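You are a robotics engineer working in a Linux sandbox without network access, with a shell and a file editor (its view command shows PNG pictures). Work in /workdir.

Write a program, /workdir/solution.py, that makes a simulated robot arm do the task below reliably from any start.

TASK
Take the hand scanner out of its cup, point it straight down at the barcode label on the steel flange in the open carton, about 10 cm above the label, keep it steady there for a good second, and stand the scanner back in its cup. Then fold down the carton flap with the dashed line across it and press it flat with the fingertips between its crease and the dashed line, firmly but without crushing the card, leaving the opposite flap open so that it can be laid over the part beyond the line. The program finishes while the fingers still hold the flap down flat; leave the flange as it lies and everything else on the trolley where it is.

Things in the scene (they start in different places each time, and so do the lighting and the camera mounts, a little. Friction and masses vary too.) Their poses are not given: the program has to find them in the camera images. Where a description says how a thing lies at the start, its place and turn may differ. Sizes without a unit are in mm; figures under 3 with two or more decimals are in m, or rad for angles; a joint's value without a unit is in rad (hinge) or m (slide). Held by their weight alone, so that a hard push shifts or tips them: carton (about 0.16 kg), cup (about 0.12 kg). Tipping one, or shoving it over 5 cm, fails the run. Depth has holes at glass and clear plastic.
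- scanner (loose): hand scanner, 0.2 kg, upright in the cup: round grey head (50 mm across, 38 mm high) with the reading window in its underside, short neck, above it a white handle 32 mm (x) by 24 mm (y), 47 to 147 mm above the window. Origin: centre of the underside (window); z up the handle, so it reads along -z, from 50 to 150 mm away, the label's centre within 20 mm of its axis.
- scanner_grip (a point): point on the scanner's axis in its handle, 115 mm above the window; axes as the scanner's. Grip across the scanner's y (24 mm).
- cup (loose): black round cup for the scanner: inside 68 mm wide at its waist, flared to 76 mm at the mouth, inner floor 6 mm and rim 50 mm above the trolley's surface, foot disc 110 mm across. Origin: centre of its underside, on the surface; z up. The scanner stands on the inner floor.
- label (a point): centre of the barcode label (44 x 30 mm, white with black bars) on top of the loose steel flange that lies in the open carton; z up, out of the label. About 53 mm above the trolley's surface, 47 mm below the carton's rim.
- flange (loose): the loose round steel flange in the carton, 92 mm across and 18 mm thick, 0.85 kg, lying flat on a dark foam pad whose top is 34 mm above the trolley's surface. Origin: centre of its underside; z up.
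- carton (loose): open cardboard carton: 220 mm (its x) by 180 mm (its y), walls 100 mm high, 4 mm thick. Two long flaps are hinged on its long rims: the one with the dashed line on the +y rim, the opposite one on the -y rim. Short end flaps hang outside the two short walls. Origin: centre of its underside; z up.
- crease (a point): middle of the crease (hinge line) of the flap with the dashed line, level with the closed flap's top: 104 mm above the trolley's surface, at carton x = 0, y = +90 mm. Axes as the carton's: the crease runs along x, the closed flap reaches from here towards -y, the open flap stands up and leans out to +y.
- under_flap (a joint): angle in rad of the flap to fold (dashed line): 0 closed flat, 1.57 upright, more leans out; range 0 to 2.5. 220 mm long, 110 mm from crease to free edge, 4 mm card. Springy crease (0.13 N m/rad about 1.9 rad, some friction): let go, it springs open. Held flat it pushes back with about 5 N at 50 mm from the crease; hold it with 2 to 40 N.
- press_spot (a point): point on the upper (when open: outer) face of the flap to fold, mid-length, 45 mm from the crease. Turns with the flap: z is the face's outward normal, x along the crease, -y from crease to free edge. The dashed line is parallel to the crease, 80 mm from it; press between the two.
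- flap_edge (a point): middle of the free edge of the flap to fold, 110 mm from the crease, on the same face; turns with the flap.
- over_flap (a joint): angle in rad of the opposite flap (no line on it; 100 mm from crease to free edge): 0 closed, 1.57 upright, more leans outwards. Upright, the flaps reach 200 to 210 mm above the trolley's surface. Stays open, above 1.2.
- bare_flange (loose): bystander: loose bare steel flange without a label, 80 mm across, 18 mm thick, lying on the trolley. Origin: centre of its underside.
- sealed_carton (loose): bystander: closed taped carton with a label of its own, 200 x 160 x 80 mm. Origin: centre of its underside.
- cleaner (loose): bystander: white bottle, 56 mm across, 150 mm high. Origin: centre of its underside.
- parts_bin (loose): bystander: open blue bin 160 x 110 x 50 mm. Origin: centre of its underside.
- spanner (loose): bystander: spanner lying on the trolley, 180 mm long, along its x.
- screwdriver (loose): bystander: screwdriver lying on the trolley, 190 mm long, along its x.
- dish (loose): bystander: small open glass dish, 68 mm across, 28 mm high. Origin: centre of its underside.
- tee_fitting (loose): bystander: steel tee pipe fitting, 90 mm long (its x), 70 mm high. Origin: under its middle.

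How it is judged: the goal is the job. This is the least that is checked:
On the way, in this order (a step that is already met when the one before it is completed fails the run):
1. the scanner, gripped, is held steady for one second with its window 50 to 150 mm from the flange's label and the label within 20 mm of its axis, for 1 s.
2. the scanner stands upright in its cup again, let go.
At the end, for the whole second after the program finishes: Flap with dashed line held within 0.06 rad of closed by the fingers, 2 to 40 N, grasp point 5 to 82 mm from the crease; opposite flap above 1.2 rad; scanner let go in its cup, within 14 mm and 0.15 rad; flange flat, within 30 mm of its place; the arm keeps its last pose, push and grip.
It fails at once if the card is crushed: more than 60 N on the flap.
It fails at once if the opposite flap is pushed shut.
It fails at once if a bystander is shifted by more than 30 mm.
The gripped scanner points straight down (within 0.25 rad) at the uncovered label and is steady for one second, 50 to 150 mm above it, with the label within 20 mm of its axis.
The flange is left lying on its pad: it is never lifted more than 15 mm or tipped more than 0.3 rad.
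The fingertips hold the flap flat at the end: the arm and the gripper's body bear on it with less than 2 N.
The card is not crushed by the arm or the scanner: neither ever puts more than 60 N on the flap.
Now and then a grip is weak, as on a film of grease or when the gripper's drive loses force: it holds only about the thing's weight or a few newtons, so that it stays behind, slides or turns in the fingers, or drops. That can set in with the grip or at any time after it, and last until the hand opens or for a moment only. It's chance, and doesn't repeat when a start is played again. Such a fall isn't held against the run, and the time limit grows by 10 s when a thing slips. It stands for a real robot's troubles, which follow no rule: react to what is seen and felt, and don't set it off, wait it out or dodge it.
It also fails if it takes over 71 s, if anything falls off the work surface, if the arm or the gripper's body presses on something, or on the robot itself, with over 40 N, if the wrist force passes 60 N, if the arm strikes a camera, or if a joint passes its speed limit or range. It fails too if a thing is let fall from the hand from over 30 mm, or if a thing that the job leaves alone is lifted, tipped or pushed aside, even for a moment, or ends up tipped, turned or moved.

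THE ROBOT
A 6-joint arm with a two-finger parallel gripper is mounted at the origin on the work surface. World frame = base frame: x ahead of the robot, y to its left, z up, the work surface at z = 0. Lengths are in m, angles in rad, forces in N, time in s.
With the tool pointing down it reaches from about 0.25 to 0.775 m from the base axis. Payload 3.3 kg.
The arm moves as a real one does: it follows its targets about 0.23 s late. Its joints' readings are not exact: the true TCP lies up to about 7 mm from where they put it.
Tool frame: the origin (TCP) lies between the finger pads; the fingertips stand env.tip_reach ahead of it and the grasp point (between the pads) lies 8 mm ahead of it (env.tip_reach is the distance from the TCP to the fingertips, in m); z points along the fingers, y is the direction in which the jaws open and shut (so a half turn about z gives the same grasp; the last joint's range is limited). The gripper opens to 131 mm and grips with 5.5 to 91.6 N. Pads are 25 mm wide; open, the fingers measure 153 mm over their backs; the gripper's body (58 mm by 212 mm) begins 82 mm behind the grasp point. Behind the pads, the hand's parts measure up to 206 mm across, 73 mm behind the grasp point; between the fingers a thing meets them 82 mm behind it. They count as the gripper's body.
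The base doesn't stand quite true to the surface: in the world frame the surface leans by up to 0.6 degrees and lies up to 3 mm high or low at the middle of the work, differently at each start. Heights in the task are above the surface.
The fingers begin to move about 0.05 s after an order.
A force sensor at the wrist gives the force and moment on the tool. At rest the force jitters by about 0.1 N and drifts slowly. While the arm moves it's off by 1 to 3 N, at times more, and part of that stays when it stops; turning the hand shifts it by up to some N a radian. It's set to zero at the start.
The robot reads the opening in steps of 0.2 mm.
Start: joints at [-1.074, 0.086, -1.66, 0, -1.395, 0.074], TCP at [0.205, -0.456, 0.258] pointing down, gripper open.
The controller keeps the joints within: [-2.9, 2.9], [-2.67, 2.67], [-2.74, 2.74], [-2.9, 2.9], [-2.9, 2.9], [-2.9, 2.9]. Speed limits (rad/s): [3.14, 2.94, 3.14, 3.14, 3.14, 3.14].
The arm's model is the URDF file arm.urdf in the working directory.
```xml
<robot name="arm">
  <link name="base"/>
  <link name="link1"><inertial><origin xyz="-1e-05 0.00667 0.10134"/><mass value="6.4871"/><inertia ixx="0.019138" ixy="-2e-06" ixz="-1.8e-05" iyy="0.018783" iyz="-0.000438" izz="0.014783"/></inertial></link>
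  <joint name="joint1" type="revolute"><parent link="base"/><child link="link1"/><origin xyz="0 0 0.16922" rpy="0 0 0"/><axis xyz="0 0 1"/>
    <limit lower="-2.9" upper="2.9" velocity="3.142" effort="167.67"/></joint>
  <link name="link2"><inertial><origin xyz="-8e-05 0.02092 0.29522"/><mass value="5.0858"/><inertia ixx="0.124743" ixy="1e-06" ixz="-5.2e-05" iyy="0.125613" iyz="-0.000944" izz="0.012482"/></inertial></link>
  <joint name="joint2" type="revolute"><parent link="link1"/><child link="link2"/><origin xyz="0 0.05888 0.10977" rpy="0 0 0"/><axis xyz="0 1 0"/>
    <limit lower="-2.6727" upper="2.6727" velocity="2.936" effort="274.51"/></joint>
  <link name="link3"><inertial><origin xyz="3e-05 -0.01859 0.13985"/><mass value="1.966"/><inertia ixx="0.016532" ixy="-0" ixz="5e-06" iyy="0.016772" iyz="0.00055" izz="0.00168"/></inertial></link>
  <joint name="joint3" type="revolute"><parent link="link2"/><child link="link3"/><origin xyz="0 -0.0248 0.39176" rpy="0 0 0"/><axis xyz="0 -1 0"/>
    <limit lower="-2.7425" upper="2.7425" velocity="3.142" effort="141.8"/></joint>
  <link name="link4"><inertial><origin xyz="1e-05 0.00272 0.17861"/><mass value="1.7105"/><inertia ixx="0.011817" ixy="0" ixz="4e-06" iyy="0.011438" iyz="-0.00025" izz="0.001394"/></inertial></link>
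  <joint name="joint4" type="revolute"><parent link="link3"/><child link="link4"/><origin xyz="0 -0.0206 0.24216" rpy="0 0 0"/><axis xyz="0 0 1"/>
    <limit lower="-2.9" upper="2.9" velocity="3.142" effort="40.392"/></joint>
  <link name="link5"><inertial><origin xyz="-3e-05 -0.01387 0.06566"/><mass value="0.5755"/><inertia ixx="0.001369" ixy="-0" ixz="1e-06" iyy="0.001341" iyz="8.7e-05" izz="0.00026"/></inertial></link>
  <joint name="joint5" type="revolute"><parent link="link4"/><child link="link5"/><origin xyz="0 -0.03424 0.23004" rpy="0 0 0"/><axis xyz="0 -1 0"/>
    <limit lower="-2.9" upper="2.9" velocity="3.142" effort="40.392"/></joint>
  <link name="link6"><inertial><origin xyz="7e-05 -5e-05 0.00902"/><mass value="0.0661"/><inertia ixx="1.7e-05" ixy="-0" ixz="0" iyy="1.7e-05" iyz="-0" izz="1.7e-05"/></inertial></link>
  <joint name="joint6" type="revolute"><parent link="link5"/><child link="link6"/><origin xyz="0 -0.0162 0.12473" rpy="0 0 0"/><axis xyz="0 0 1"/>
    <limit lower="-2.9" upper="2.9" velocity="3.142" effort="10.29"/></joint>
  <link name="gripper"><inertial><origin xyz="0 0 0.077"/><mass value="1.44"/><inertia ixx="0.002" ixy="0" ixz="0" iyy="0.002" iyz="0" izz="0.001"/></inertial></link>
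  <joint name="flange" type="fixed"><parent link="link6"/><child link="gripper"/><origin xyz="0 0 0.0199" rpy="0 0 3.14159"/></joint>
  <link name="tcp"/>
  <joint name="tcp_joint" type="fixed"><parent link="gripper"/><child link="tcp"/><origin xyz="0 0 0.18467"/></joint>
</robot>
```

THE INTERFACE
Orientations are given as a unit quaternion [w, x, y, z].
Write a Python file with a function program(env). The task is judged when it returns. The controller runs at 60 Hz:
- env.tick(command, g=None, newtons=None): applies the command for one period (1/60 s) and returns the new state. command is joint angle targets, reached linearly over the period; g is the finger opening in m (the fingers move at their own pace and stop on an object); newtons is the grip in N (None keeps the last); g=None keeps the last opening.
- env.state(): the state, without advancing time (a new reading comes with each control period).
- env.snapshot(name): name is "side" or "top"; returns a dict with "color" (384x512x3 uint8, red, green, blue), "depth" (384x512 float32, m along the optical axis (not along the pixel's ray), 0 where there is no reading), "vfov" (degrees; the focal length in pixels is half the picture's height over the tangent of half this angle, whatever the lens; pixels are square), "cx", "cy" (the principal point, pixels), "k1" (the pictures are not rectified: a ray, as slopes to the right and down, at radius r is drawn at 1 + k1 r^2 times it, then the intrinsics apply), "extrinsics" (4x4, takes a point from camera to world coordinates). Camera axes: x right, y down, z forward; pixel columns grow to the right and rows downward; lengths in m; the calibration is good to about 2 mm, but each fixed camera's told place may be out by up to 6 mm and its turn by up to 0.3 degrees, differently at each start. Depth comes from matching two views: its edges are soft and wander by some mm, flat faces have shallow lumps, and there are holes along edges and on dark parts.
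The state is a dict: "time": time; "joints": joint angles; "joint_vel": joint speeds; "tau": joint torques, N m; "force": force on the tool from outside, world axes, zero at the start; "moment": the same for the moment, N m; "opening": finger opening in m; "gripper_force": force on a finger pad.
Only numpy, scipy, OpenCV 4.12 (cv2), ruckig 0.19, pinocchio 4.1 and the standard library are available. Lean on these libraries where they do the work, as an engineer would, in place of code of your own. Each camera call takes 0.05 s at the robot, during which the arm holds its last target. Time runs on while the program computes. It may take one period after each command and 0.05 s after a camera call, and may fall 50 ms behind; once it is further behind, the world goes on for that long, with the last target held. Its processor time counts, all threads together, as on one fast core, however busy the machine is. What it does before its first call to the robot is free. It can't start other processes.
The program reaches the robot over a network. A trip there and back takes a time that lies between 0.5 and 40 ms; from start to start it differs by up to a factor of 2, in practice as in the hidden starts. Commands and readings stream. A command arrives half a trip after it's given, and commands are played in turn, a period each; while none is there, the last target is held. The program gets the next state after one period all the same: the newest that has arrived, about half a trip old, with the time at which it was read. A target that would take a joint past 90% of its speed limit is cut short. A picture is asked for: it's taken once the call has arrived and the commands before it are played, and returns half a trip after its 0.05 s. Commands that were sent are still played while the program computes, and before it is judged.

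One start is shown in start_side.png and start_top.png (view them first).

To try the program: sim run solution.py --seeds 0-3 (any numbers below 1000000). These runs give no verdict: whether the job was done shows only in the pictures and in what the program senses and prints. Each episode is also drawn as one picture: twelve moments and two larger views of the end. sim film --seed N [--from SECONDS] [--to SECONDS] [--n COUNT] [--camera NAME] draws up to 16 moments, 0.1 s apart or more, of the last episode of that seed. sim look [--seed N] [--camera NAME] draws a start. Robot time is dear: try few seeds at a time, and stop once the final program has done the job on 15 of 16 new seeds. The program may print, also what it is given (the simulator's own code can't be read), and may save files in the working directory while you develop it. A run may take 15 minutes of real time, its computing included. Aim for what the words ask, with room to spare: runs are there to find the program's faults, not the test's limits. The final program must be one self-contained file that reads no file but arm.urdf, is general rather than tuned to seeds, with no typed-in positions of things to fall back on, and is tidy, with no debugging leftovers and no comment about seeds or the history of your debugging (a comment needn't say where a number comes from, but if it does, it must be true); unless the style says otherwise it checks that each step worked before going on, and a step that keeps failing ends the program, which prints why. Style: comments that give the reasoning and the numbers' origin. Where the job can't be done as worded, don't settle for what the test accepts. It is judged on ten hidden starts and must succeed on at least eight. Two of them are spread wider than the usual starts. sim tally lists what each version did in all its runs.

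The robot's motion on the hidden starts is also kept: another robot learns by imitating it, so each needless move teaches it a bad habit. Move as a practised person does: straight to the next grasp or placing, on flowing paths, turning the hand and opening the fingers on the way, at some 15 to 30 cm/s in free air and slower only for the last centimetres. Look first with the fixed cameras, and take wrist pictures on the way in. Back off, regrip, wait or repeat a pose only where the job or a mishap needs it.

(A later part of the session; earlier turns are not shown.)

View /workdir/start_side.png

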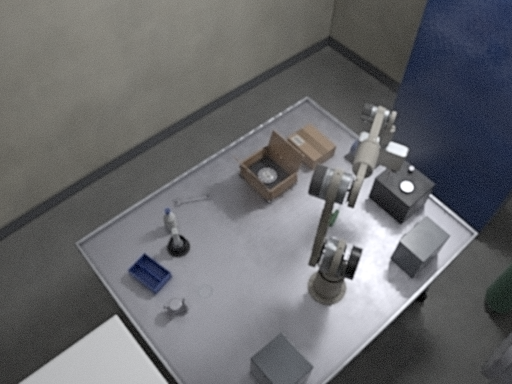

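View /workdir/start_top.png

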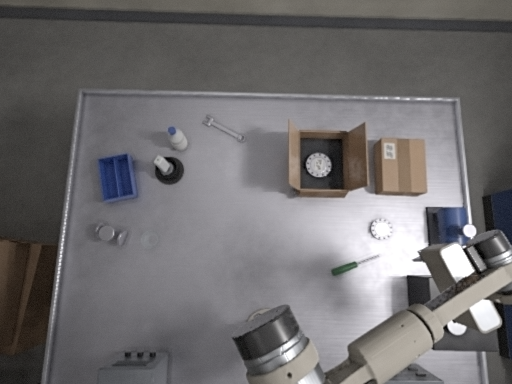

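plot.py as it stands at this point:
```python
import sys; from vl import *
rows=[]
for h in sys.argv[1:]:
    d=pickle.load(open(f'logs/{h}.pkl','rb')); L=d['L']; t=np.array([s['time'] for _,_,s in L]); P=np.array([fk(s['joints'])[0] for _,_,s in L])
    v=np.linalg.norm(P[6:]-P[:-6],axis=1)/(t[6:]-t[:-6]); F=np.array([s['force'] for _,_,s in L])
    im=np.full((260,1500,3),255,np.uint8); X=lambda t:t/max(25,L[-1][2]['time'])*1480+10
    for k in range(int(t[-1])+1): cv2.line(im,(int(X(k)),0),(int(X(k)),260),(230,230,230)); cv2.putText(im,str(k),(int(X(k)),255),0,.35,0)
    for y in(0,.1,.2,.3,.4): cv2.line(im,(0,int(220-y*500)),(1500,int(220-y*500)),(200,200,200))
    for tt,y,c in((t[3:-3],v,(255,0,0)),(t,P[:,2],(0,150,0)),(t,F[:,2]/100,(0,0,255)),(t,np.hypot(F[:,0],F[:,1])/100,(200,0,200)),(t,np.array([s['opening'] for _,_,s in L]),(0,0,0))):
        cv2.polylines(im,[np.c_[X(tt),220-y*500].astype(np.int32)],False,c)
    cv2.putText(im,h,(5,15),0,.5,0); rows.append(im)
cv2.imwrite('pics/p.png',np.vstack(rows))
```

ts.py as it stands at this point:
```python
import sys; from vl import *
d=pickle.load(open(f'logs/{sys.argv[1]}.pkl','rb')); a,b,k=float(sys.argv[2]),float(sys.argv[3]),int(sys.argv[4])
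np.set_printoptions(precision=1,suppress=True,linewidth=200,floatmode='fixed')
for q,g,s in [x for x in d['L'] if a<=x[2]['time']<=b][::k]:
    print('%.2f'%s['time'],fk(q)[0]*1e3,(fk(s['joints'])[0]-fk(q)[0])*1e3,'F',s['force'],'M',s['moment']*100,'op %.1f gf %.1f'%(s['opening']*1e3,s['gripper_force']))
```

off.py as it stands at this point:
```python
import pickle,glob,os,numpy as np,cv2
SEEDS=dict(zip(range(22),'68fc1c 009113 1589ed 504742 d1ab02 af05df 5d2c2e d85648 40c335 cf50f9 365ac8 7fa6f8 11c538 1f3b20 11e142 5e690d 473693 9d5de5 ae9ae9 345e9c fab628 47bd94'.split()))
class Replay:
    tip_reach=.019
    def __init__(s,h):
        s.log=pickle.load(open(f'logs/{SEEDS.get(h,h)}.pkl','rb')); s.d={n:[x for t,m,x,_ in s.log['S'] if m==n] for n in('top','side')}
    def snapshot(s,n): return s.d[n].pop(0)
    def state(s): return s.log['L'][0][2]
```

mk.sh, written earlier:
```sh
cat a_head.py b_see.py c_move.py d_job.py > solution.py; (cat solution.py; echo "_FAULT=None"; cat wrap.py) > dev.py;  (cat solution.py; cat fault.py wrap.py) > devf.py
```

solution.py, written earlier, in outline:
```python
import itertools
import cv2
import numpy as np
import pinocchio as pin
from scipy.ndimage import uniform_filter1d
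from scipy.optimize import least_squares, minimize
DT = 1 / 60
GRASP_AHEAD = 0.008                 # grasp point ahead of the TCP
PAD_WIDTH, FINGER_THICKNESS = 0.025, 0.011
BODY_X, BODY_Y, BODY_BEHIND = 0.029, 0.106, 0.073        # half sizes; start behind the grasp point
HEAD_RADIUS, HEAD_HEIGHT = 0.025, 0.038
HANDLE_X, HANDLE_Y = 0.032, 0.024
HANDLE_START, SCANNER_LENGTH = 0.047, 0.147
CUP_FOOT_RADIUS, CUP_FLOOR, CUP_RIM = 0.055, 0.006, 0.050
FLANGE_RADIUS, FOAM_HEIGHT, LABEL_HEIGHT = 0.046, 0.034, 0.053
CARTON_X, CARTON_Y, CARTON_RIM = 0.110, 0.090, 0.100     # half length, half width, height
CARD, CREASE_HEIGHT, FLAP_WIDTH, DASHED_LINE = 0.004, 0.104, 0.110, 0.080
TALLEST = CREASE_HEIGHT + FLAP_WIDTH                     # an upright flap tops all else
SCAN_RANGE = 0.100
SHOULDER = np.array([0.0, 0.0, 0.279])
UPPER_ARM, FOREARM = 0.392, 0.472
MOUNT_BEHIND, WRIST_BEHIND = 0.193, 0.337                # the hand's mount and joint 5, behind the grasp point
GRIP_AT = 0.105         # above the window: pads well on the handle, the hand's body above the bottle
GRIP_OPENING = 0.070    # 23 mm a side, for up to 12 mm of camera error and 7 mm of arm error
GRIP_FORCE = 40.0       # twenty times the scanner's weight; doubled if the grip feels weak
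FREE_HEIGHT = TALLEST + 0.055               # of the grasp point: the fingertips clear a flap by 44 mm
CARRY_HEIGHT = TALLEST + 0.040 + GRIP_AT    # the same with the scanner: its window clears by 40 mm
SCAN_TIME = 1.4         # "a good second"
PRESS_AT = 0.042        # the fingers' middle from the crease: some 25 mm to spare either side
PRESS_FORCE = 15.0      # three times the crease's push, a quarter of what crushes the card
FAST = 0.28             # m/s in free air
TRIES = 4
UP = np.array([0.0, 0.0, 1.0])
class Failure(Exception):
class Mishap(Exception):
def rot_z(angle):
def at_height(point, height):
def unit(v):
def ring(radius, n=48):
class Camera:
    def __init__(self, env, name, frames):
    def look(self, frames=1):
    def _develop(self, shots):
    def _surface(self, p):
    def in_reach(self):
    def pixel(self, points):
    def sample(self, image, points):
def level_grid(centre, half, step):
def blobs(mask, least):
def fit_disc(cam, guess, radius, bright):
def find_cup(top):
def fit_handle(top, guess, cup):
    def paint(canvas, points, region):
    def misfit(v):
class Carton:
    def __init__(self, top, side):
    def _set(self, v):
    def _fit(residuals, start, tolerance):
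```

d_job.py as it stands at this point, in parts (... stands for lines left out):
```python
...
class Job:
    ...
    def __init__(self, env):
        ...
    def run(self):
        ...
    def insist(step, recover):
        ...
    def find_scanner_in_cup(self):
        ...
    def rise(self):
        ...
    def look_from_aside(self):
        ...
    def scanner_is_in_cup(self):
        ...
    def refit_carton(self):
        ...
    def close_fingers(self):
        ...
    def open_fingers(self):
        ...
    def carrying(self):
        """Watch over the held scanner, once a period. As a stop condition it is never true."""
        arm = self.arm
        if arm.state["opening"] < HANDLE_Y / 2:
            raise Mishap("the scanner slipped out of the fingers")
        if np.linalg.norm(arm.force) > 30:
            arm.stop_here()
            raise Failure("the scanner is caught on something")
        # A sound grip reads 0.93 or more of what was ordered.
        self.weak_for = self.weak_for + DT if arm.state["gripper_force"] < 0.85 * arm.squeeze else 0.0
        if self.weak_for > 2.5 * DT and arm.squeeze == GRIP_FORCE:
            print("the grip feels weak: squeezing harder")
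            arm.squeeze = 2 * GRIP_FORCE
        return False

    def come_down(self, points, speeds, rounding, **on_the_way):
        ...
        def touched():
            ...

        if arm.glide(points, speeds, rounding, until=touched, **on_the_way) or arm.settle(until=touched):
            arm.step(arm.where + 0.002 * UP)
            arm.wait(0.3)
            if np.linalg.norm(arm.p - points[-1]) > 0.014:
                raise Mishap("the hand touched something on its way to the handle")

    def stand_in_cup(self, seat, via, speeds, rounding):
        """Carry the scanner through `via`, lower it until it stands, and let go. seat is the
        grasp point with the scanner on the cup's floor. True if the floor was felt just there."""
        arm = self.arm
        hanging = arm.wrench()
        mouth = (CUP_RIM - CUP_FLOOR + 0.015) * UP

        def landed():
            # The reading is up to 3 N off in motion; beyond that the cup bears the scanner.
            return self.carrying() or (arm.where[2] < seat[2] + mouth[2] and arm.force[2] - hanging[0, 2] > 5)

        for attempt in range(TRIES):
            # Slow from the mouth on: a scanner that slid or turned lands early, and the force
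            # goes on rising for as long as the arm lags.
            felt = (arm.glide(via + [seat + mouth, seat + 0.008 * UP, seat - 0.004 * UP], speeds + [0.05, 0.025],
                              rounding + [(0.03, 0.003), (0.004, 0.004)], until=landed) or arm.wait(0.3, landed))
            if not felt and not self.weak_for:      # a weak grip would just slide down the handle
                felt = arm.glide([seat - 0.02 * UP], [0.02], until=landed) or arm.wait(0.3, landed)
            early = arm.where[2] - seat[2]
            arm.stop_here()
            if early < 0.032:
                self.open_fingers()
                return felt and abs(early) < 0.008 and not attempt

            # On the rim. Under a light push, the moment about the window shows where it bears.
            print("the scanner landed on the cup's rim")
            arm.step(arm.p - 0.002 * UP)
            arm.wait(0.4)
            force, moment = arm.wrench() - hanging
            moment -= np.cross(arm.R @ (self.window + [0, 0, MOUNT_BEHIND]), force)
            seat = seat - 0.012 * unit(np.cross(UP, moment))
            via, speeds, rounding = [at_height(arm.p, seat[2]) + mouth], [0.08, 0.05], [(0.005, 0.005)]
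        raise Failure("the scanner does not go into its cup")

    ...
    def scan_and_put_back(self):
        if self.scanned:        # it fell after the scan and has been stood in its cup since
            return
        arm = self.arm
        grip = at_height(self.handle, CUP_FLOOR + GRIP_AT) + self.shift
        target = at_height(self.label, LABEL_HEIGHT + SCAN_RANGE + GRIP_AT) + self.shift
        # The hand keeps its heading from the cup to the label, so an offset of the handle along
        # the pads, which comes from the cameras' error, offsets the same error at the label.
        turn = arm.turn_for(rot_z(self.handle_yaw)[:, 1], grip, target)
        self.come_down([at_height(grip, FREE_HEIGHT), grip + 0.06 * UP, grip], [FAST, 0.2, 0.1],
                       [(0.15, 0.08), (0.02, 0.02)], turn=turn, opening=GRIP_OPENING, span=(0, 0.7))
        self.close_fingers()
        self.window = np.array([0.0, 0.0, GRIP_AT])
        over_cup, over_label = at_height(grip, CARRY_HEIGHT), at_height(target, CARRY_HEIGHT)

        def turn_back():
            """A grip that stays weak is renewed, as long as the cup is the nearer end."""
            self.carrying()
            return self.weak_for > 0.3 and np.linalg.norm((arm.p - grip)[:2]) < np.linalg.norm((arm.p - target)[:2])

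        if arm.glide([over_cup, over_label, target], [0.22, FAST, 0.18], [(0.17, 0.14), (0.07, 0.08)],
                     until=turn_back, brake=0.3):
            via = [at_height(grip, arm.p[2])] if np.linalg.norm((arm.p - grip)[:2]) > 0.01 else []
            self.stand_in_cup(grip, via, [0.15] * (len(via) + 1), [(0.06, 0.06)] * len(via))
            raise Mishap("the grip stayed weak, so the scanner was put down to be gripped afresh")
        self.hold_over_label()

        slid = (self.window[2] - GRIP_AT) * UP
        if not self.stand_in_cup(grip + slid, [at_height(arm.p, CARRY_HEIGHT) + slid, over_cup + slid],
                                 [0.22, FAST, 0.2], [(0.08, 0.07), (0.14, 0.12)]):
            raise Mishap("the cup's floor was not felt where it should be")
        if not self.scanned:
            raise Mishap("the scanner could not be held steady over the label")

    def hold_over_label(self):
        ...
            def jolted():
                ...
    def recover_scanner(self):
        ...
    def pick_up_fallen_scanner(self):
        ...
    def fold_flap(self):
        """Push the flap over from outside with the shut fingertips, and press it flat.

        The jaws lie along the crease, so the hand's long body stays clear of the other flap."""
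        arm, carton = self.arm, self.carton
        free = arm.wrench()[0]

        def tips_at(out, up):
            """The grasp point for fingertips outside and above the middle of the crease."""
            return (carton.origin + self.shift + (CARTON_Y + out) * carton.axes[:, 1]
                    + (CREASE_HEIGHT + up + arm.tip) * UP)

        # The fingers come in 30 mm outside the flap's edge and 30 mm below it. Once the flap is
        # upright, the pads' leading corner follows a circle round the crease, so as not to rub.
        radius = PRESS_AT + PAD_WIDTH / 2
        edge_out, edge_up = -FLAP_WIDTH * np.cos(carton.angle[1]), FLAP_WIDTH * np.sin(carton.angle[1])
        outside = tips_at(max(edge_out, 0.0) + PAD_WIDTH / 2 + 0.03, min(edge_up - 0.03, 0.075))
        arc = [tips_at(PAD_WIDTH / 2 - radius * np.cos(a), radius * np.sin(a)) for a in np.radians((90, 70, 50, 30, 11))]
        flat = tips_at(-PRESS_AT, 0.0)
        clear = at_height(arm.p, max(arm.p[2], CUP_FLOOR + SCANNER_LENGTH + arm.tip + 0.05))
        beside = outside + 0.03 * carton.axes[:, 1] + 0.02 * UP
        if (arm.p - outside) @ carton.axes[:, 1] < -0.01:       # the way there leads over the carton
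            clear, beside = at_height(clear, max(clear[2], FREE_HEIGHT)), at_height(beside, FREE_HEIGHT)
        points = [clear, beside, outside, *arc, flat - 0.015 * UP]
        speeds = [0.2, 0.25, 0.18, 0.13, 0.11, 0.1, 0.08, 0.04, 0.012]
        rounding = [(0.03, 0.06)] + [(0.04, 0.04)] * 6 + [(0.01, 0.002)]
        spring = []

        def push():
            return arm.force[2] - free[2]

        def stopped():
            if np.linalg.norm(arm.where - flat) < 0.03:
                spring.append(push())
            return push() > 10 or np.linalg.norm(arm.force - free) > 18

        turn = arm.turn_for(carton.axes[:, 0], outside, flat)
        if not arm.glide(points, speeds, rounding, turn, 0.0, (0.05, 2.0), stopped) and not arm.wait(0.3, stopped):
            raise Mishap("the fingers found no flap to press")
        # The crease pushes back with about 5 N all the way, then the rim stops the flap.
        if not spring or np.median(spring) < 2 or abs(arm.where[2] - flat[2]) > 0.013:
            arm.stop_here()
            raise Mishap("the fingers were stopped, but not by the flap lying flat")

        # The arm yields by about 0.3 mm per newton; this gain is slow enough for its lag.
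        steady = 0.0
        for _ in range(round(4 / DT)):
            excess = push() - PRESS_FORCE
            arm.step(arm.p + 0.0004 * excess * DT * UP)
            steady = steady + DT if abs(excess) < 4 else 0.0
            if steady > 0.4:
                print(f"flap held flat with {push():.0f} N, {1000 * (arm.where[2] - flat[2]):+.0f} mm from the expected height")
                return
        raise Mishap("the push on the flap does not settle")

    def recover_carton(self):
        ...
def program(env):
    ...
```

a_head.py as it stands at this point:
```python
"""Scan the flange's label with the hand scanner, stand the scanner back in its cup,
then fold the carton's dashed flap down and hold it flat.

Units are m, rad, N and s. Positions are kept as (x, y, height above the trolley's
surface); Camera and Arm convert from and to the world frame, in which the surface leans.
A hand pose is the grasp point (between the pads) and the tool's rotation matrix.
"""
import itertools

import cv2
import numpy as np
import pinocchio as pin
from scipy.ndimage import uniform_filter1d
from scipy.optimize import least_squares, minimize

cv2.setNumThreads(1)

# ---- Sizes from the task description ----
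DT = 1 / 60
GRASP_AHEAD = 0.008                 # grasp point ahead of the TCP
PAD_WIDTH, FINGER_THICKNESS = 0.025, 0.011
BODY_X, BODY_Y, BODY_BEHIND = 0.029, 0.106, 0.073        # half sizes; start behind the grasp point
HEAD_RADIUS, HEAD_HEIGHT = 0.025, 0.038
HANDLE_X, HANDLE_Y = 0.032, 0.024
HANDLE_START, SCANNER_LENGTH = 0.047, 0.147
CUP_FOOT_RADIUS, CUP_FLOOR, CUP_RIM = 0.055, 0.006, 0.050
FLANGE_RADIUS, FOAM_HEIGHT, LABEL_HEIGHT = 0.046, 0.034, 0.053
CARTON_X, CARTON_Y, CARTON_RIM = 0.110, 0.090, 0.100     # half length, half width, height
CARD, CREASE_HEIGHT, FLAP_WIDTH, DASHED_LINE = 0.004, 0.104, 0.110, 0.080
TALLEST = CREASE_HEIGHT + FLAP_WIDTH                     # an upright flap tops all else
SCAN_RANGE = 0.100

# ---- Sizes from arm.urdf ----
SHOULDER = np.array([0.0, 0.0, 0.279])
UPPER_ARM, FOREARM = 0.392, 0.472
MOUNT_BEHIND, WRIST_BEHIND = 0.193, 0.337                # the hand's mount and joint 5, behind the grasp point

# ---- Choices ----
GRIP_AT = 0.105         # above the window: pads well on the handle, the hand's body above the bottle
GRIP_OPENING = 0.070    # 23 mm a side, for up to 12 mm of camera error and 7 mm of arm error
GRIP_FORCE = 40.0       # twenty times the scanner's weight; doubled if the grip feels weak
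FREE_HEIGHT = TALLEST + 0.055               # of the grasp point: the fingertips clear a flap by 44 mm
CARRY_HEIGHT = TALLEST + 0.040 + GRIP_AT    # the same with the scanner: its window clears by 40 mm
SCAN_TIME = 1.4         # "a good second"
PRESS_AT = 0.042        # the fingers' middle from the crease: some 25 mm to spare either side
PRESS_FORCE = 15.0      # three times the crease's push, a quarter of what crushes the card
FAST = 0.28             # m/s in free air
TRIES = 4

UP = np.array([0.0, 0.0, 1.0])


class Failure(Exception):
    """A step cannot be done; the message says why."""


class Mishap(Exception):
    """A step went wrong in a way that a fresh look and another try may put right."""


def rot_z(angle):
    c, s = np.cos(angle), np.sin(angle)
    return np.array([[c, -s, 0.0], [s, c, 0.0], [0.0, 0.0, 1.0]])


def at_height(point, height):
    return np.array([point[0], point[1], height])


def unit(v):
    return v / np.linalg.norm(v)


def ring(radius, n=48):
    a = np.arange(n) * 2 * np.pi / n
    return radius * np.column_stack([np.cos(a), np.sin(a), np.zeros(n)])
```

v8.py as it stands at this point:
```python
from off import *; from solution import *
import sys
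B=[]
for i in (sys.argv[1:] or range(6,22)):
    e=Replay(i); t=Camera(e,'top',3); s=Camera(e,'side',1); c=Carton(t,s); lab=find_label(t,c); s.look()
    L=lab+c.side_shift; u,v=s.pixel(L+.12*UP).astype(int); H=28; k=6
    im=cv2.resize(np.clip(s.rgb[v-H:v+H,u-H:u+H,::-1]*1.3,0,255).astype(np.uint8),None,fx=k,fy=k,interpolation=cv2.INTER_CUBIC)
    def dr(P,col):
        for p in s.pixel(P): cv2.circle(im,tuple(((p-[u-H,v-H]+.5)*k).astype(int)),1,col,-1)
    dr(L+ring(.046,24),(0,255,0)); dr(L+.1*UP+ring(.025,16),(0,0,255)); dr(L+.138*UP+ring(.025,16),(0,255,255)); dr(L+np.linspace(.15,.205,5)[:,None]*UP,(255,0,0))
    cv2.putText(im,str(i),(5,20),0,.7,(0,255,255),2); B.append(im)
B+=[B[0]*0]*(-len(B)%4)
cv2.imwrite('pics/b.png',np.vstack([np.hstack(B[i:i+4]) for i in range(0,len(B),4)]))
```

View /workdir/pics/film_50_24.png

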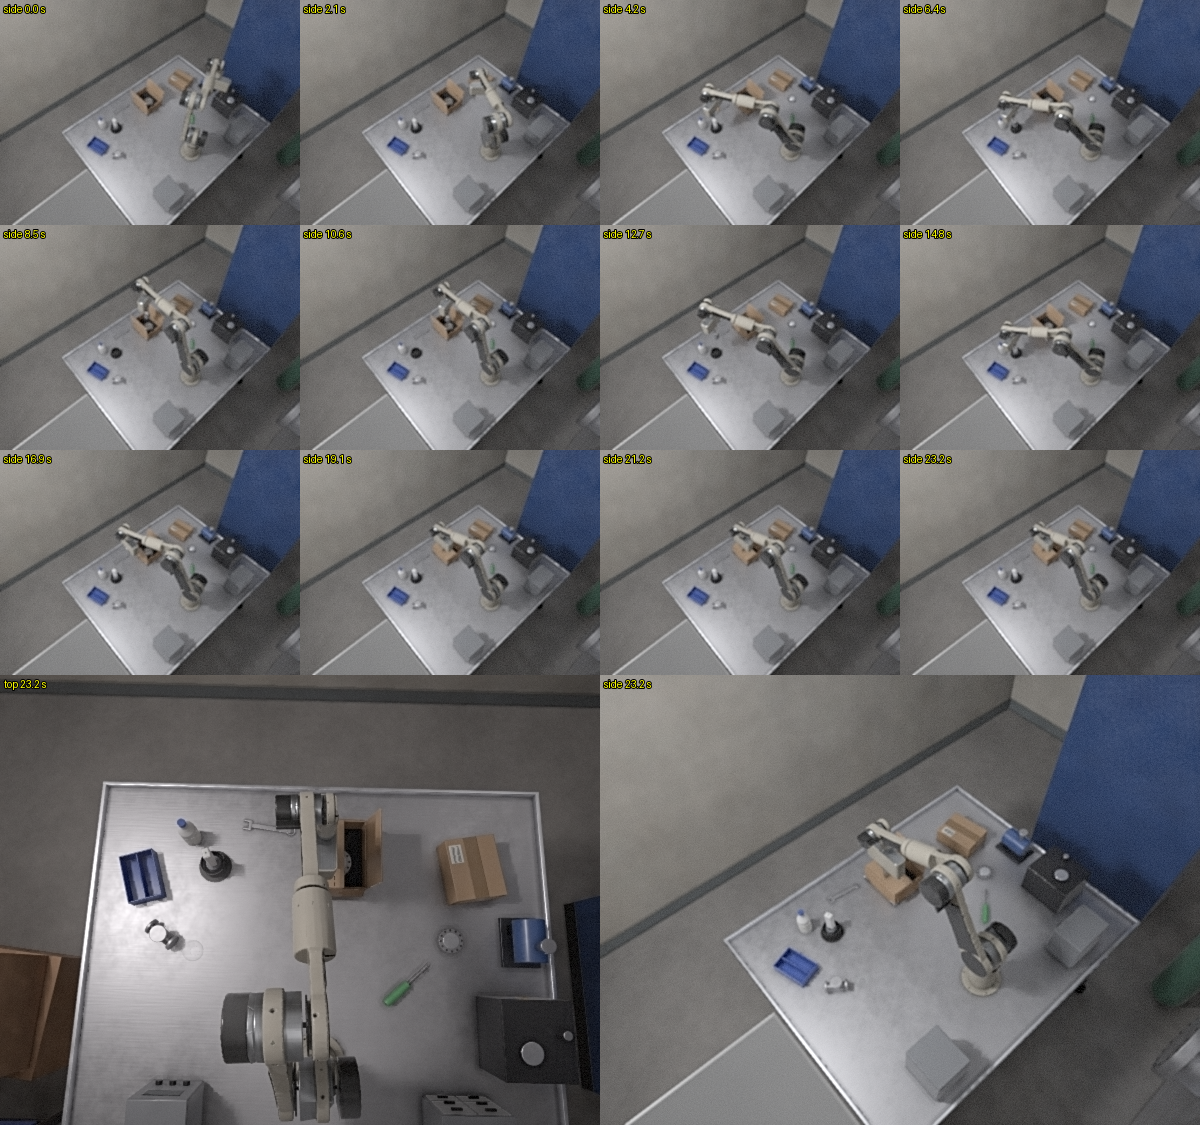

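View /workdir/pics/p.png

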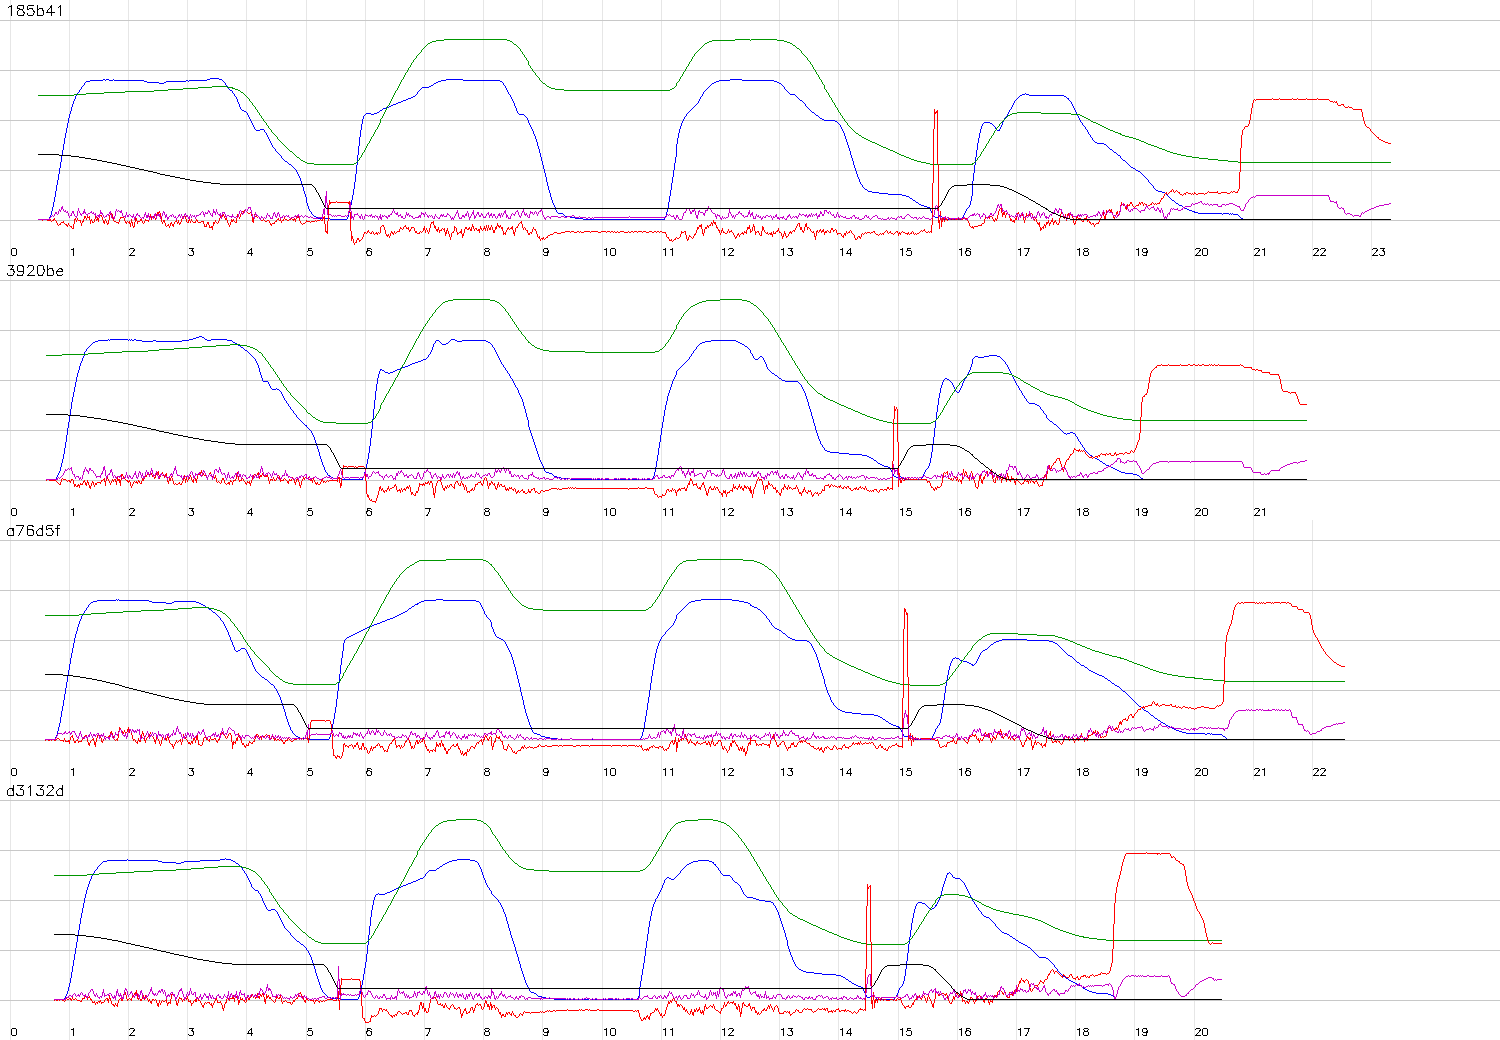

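```bash
cd /workdir; python3 - <<'E'
def rep(s,a,b,n=1):
    assert s.count(a)>=1,a
    return s.replace(a,b,n)
def between(s,a,b,new):
    i=s.index(a); j=s.index(b,i); return s[:i]+new+s[j:]
s=open('d_job.py').read()
s=between(s,'    def stand_in_cup','            early = ','''    def stand_in_cup(self, seat, via, speeds, rounding, sure=False):
        """Carry the scanner through `via`, lower it until it stands, and let go. seat is the
        grasp point with the scanner on the cup's floor. True if the floor was felt just there.

        A landing costs about 1 N for each mm/s, and a scanner that has slid or turned lands
        early. So it goes in slowly, unless it is `sure` to sit in the fingers as it was taken;
        even then the grip is eased, so that the handle would slide before the wrist suffers."""
        arm = self.arm
        hanging = arm.wrench()
        mouth = (CUP_RIM - CUP_FLOOR + 0.015) * UP

        def landed():
            low = arm.where[2] < seat[2] + mouth[2]
            # The reading is up to 3 N off in motion; beyond that the cup bears the scanner.
            if low and arm.force[2] - hanging[0, 2] > 4.5:
                return True
            if low and sure and arm.squeeze == GRIP_FORCE:
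                arm.squeeze = EASED_GRIP
            return self.carrying()

        for attempt in range(TRIES):
            felt = arm.glide(via + [seat + mouth, seat + 0.006 * UP, seat - 0.005 * UP],
                             speeds + [0.06 if sure and not attempt else 0.025, 0.012],
                             rounding + [(0.03, 0.003), (0.01, 0.003)], until=landed) or arm.wait(0.3, landed)
            if not felt and not self.weak_for:      # a weak grip would just slide down the handle
                felt = arm.glide([seat - 0.02 * UP], [0.015], until=landed) or arm.wait(0.3, landed)
''')
s=rep(s,"and arm.squeeze == GRIP_FORCE:\n            print","and arm.squeeze <= GRIP_FORCE:\n            print")
s=rep(s,'''[0.22, FAST, 0.2], [(0.08, 0.07), (0.14, 0.12)]):''','''[0.22, FAST, 0.2], [(0.08, 0.07), (0.14, 0.12)],
                                 sure=arm.squeeze == GRIP_FORCE and not slid.any()):''')
s=between(s,'        # The arm yields by','            if steady','''        # The target leads the arm by over 2 mm at that speed, which would double the force,
        # so it is taken back at once. The rest is trimmed slowly, for the arm's lag.
        arm.step(arm.p + 0.002 * UP)
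        steady = 0.0
        for _ in range(round(4 / DT)):
            excess = push() - PRESS_FORCE
            steady = steady + DT if abs(excess) < 5 else 0.0
            arm.step(arm.p + (0.0 if steady else 0.0005 * excess * DT) * UP)
''')
open('d_job.py','w').write(s)
s=open('a_head.py').read()
s=rep(s,"FREE_HEIGHT =","EASED_GRIP = 15.0       # for the last centimetres into the cup\nFREE_HEIGHT =")
open('a_head.py','w').write(s)
E
sh mk.sh; sim run devf.py --seeds 6-13 | grep -v -e printed: -e drawn
```

```text
seed 6: ran (42.23 s, 1.05 s of it while the program computed)
  peaks (forces smoothed over 0.04 s; joint_speed as a share of its limit): {'wrist_N': 16.81, 'joint_speed': 0.46}
    [6.1] the grip feels weak: squeezing harder
    [6.5] the scanner slipped out of the fingers
    [8.1] regrasping with the hand pitched 35 degrees to the scanner
    [30.6] label scanned
    [40.9] flap held flat with 16 N, +3 mm from the expected height
    logs/5d2c2ef.pkl
seed 7: ran (47.63 s, 1.01 s of it while the program computed)
  peaks (forces smoothed over 0.04 s; joint_speed as a share of its limit): {'wrist_N': 16.57, 'joint_speed': 0.52}
    [6.0] the grip feels weak: squeezing harder
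    [7.2] the scanner slipped out of the fingers
    [9.4] regrasping with the hand pitched 20 degrees to the scanner
    [32.0] label scanned
    [39.6] the cup's floor was not felt where it should be
    [46.1] flap held flat with 16 N, +4 mm from the expected height
    logs/d85648f.pkl
seed 8: ran (12.85 s, 0.84 s of it while the program computed)
  peaks (forces smoothed over 0.04 s; joint_speed as a share of its limit): {'wrist_N': 4.9, 'joint_speed': 0.26}
    [7.9] the grip feels weak: squeezing harder
    [8.2] the scanner slipped out of the fingers
    [11.0] stopped: the scanner lies where the hand cannot get at it
    logs/40c335f.pkl
seed 9: ran (51.14 s, 1.13 s of it while the program computed)
  peaks (forces smoothed over 0.04 s; joint_speed as a share of its limit): {'wrist_N': 18.06, 'joint_speed': 0.47}
    [7.3] the grip feels weak: squeezing harder
    [7.7] the scanner slipped out of the fingers
    [10.5] regrasping with the hand pitched 95 degrees to the scanner
    [40.6] label scanned
    [49.8] flap held flat with 18 N, +1 mm from the expected height
    logs/cf50f9f.pkl
seed 10: ran (51.48 s, 2.39 s of it while the program computed)
  peaks (forces smoothed over 0.04 s; joint_speed as a share of its limit): {'wrist_N': 16.66, 'joint_speed': 0.47}
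    [11.3] the scanner moved in the fingers: holding again
    [11.3] the grip feels weak: squeezing harder
    [11.5] the scanner is [-11. -11. -82.] mm off its mark: correcting
    [11.7] the scanner slipped out of the fingers
    [14.5] regrasping with the hand pitched 65 degrees to the scanner
    [39.5] label scanned
    [50.1] flap held flat with 16 N, +4 mm from the expected height
    logs/365ac8f.pkl
seed 11: ran (50.02 s, 0.87 s of it while the program computed)
  peaks (forces smoothed over 0.04 s; joint_speed as a share of its limit): {'wrist_N': 18.07, 'joint_speed': 0.46}
    [9.6] the scanner moved in the fingers: holding again
    [9.7] the grip feels weak: squeezing harder
    [10.1] the scanner slipped out of the fingers
    [12.9] regrasping with the hand pitched 65 degrees to the scanner
    [38.4] label scanned
    [48.7] flap held flat with 18 N, -1 mm from the expected height
    logs/7fa6f8f.pkl
seed 12: ran (66.39 s, 1.9 s of it while the program computed)
  peaks (forces smoothed over 0.04 s; joint_speed as a share of its limit): {'wrist_N': 26.77, 'joint_speed': 0.55}
    [9.3] the grip feels weak: squeezing harder
    [9.7] the scanner slipped out of the fingers
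    [12.8] regrasping with the hand pitched 0 degrees to the scanner
    [17.9] the hand touched something on its way to the handle
    [22.8] regrasping with the hand pitched 20 degrees to the scanner
    [41.4] the grip feels weak: squeezing harder
    [45.0] label scanned
    [53.9] the fingers were stopped, but not by the flap lying flat
    [65.0] flap held flat with 19 N, +4 mm from the expected height
    logs/11c538f.pkl
seed 13: ran (11.73 s, 0.41 s of it while the program computed)
  peaks (forces smoothed over 0.04 s; joint_speed as a share of its limit): {'wrist_N': 4.31, 'joint_speed': 0.25}
    [7.4] the grip feels weak: squeezing harder
    [7.8] the scanner slipped out of the fingers
    [10.2] stopped: the scanner lies where the hand cannot get at it
    logs/1f3b20f.pkl
8 run
```

```bash
cd /workdir; python3 plot.py d85648f 11c538f cf50f9f; python3 ts.py d85648f 35.5 39.7 12;echo; python3 ts.py 11c538f 52 54 6; cat > v13.py <<'E'
from off import *; from solution import *
import sys
B=[]
for h in sys.argv[1:]:
    e=Replay(h); t=Camera(e,'top',3); cup,_=find_cup(t); d0=t.depth
    while len(e.d['top'])>=3:
        t.look(3); im=np.clip(t.rgb[80:270,90:400,::-1]*1.2,0,255).astype(np.uint8); im=cv2.resize(im,None,fx=1.5,fy=1.5,interpolation=cv2.INTER_CUBIC)
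        try:
            w,a=find_fallen_scanner(t,d0,refind_cup(t,cup)); P=(t.pixel(np.array([w,w+a*.147]))-[90,80])*1.5; cv2.line(im,*[tuple(p) for p in P.astype(int)],(0,0,255)); cv2.circle(im,tuple(P[0].astype(int)),4,(0,255,0)); print(h,w.round(3),a.round(2))
        except Exception as x: print(h,x)
        cv2.putText(im,h,(5,15),0,.5,(0,255,255)); B.append(im)
B+=[B[0]*0]*(-len(B)%4)
cv2.imwrite('pics/b.png',np.vstack([np.hstack(B[i:i+4]) for i in range(0,len(B),4)]))
E
python3 v13.py 40c335f 1f3b20f 11c538f d85648f
```

View /workdir/pics/b.png

View /workdir/pics/p.png

```text
35.50 [548.6 378.0 165.8] [ 1.4 -0.2 28.6] F [-1.0 -0.5 -3.3] M [0.1 1.2 1.4] op 23.8 gf 39.8
35.70 [548.6 378.0 153.7] [ 0.7 -0.1 16.8] F [-0.8  0.1 -3.0] M [0.9 2.1 0.4] op 23.8 gf 39.8
35.90 [548.6 378.0 141.7] [ 0.5  0.2 14.5] F [-0.7  0.1 -2.3] M [1.4 0.2 0.2] op 24.0 gf 14.9
36.10 [548.6 378.0 129.8] [ 0.4  0.3 14.1] F [-0.1 -0.7  1.6] M [-6.1 -0.0 -0.1] op 24.0 gf 15.0
36.30 [548.6 378.0 120.3] [ 0.3  0.2 11.3] F [-0.5 -0.0  1.9] M [10.6 -1.8  1.6] op 24.0 gf 15.0
36.50 [548.6 378.0 115.8] [0.1 0.1 6.1] F [-0.4  0.8  1.3] M [28.5 -5.8  0.2] op 24.0 gf 15.0
36.70 [548.6 378.0 113.3] [0.1 0.1 3.5] F [-0.3  1.0  1.1] M [32.4 -6.6 -0.2] op 24.0 gf 15.0
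36.90 [548.6 378.0 110.9] [0.1 0.1 2.9] F [-0.5  1.1  1.4] M [33.3 -6.2  0.1] op 24.0 gf 15.0
37.10 [548.6 378.0 109.1] [0.1 0.1 2.1] F [0.0 0.8 1.5] M [36.6 -7.7  0.3] op 24.0 gf 15.0
37.30 [548.6 378.0 108.0] [-0.1  0.2  1.4] F [-0.1  1.1  1.1] M [34.6 -8.7 -0.3] op 24.0 gf 15.0
37.50 [548.6 378.0 107.8] [-0.2  0.2  0.4] F [-0.0  1.1  1.2] M [35.1 -6.8  0.4] op 24.0 gf 15.0
37.70 [548.6 378.0 107.8] [-0.2  0.2  0.1] F [-0.1  1.0  1.3] M [35.1 -7.3 -0.1] op 24.0 gf 15.0
37.90 [548.6 378.0 106.7] [-0.1  0.2  1.1] F [-0.1  1.0  1.5] M [33.1 -5.9  0.8] op 24.0 gf 15.0
38.10 [548.6 378.0 104.4] [-0.1  0.2  2.3] F [-0.3  1.0  1.5] M [34.4 -7.5  1.1] op 24.0 gf 15.0
38.30 [548.6 378.0 101.4] [-0.1  0.2  3.1] F [-0.1  1.4  1.8] M [35.5 -7.5  0.7] op 24.0 gf 15.0
38.50 [548.6 378.0  98.4] [-0.1  0.2  3.2] F [-0.3  1.1  1.1] M [36.0 -6.9  0.3] op 24.0 gf 15.0
38.70 [548.6 378.0  95.5] [-0.2  0.2  3.2] F [0.2 0.9 1.6] M [34.6 -7.4 -0.5] op 24.0 gf 15.0
38.90 [548.6 378.0  93.6] [-0.2  0.2  2.3] F [-0.0  1.1  1.4] M [36.1 -8.4  0.5] op 24.0 gf 15.0
39.10 [548.6 378.0  92.8] [-0.2  0.2  1.0] F [0.1 1.5 1.4] M [35.4 -6.4  0.6] op 24.0 gf 15.0
39.30 [548.6 378.0  92.8] [-0.2  0.2  0.2] F [-0.1  1.1  1.2] M [35.6 -7.8  0.7] op 24.0 gf 15.0
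39.50 [548.4 378.2  92.9] [-0.1 -0.1 -0.2] F [-0.4  0.4  0.2] M [2.5 1.7 0.7] op 28.9 gf 0.0
39.70 [548.4 378.2  94.2] [-0.3 -0.2 -1.7] F [-0.4  0.1  0.0] M [1.6 1.0 0.2] op 66.8 gf 0.0

52.00 [594.8 248.4 166.1] [ 3.3 40.4 18.9] F [ 0.2  0.1 -0.1] M [-4.5 -2.0 -1.4] op 1.1 gf 0.0
52.10 [591.1 233.3 163.7] [ 5.9 36.7 13.6] F [0.2 0.8 0.5] M [-2.9 -0.7 -0.9] op 0.5 gf 0.0
52.20 [587.7 219.3 163.4] [ 6.3 33.7  7.5] F [ 0.1 -0.5 -0.0] M [-2.9  0.8 -0.7] op 0.5 gf 0.0
52.30 [584.5 206.2 164.1] [ 6.1 31.3  3.3] F [1.0 0.2 0.2] M [-1.8  0.4 -0.5] op 0.5 gf 0.0
52.40 [581.5 193.6 165.1] [ 6.0 29.7  1.2] F [ 0.1 -0.0 -0.2] M [-1.6  3.2 -1.4] op 0.5 gf 0.0
52.50 [578.4 181.0 166.1] [ 6.8 29.2  0.2] F [-0.2  4.0  4.8] M [90.9  0.5 -1.1] op 0.5 gf 2.3
52.60 [575.4 168.5 167.1] [ 7.3 29.0  0.0] F [0.6 4.1 4.0] M [ 56.1 -10.2  -0.7] op 0.5 gf 1.6
52.70 [572.4 156.3 167.9] [ 6.9 27.9 -0.7] F [0.8 2.0 2.9] M [44.6 -8.1  0.3] op 0.5 gf 1.3
52.80 [569.6 144.5 168.4] [ 6.6 26.8 -1.0] F [1.1 2.5 3.0] M [44.5 -9.0  0.4] op 0.5 gf 1.3
52.90 [566.8 133.2 168.3] [ 6.4 25.7 -0.4] F [1.0 2.3 3.2] M [45.4 -9.2  0.7] op 0.5 gf 1.3
53.00 [564.3 122.8 166.2] [ 6.2 24.3  2.1] F [0.9 2.6 3.1] M [46.9 -9.2  0.7] op 0.5 gf 1.3
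53.10 [562.0 113.6 162.2] [ 5.7 22.3  5.8] F [1.4 2.1 2.7] M [ 41.1 -10.0   0.5] op 0.5 gf 1.2
53.20 [560.2 105.8 156.8] [ 5.1 19.6  9.1] F [0.2 2.0 1.8] M [ 40.8 -10.1   0.3] op 0.5 gf 1.2
53.30 [558.7  99.7 150.9] [ 4.2 16.3 11.3] F [0.7 1.3 2.7] M [35.4 -8.3  1.2] op 0.5 gf 1.1
53.40 [557.6  95.2 145.0] [ 3.2 12.9 12.1] F [0.2 2.1 1.4] M [30.7 -7.0  0.0] op 0.5 gf 1.0
53.50 [556.9  92.2 139.8] [ 2.3  9.6 11.8] F [-0.1  5.1  8.1] M [ 88.0 -11.1   2.9] op 0.5 gf 4.9
53.60 [556.4  90.1 135.4] [ 1.5  6.7 10.7] F [0.4 0.7 1.7] M [13.1 -4.6  0.2] op 0.5 gf 0.6
53.70 [556.0  88.8 131.7] [ 1.1  4.7 10.0] F [-0.0  0.9  1.1] M [12.7 -0.5  0.5] op 0.5 gf 0.5
53.80 [555.8  87.7 128.6] [1.1 3.4 9.7] F [0.3 0.9 1.0] M [12.1  0.3  0.1] op 0.5 gf 0.4
53.90 [555.6  87.0 126.1] [1.2 2.7 9.2] F [-0.0  3.4  6.2] M [44.2 -4.4  1.5] op 0.5 gf 2.9
54.00 [557.0  89.5 135.6] [ 0.5 -0.5 -2.9] F [1.3 3.1 6.3] M [ 39.6 -17.2   1.6] op 0.5 gf 2.8
40c335f [0.56  0.28  0.025] [ 0.36  0.93 -0.1 ]
40c335f [0.569 0.28  0.026] [ 0.29  0.95 -0.11]
1f3b20f the scanner is nowhere to be seen
1f3b20f [0.611 0.347 0.027] [ 0.71  0.7  -0.1 ]
11c538f [0.424 0.174 0.15 ] [ 0.64 -0.58 -0.51]
11c538f [0.535 0.075 0.053] [-0.63  0.53  0.57]
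11c538f [0.539 0.076 0.056] [-0.67  0.5   0.55]
11c538f [0.536 0.075 0.053] [-0.64  0.52  0.57]
11c538f [0.597 0.396 0.007] [-0.05  0.03  1.  ]
11c538f [0.601 0.398 0.006] [-0.06  0.03  1.  ]
d85648f [0.549 0.334 0.026] [-0.06  0.89  0.45]
d85648f [0.55  0.374 0.023] [-0.14  0.75  0.64]
d85648f [0.546 0.376 0.015] [0.02 0.05 1.  ]
d85648f [0.546 0.384 0.051] [ 0.06 -0.13  0.99]
```

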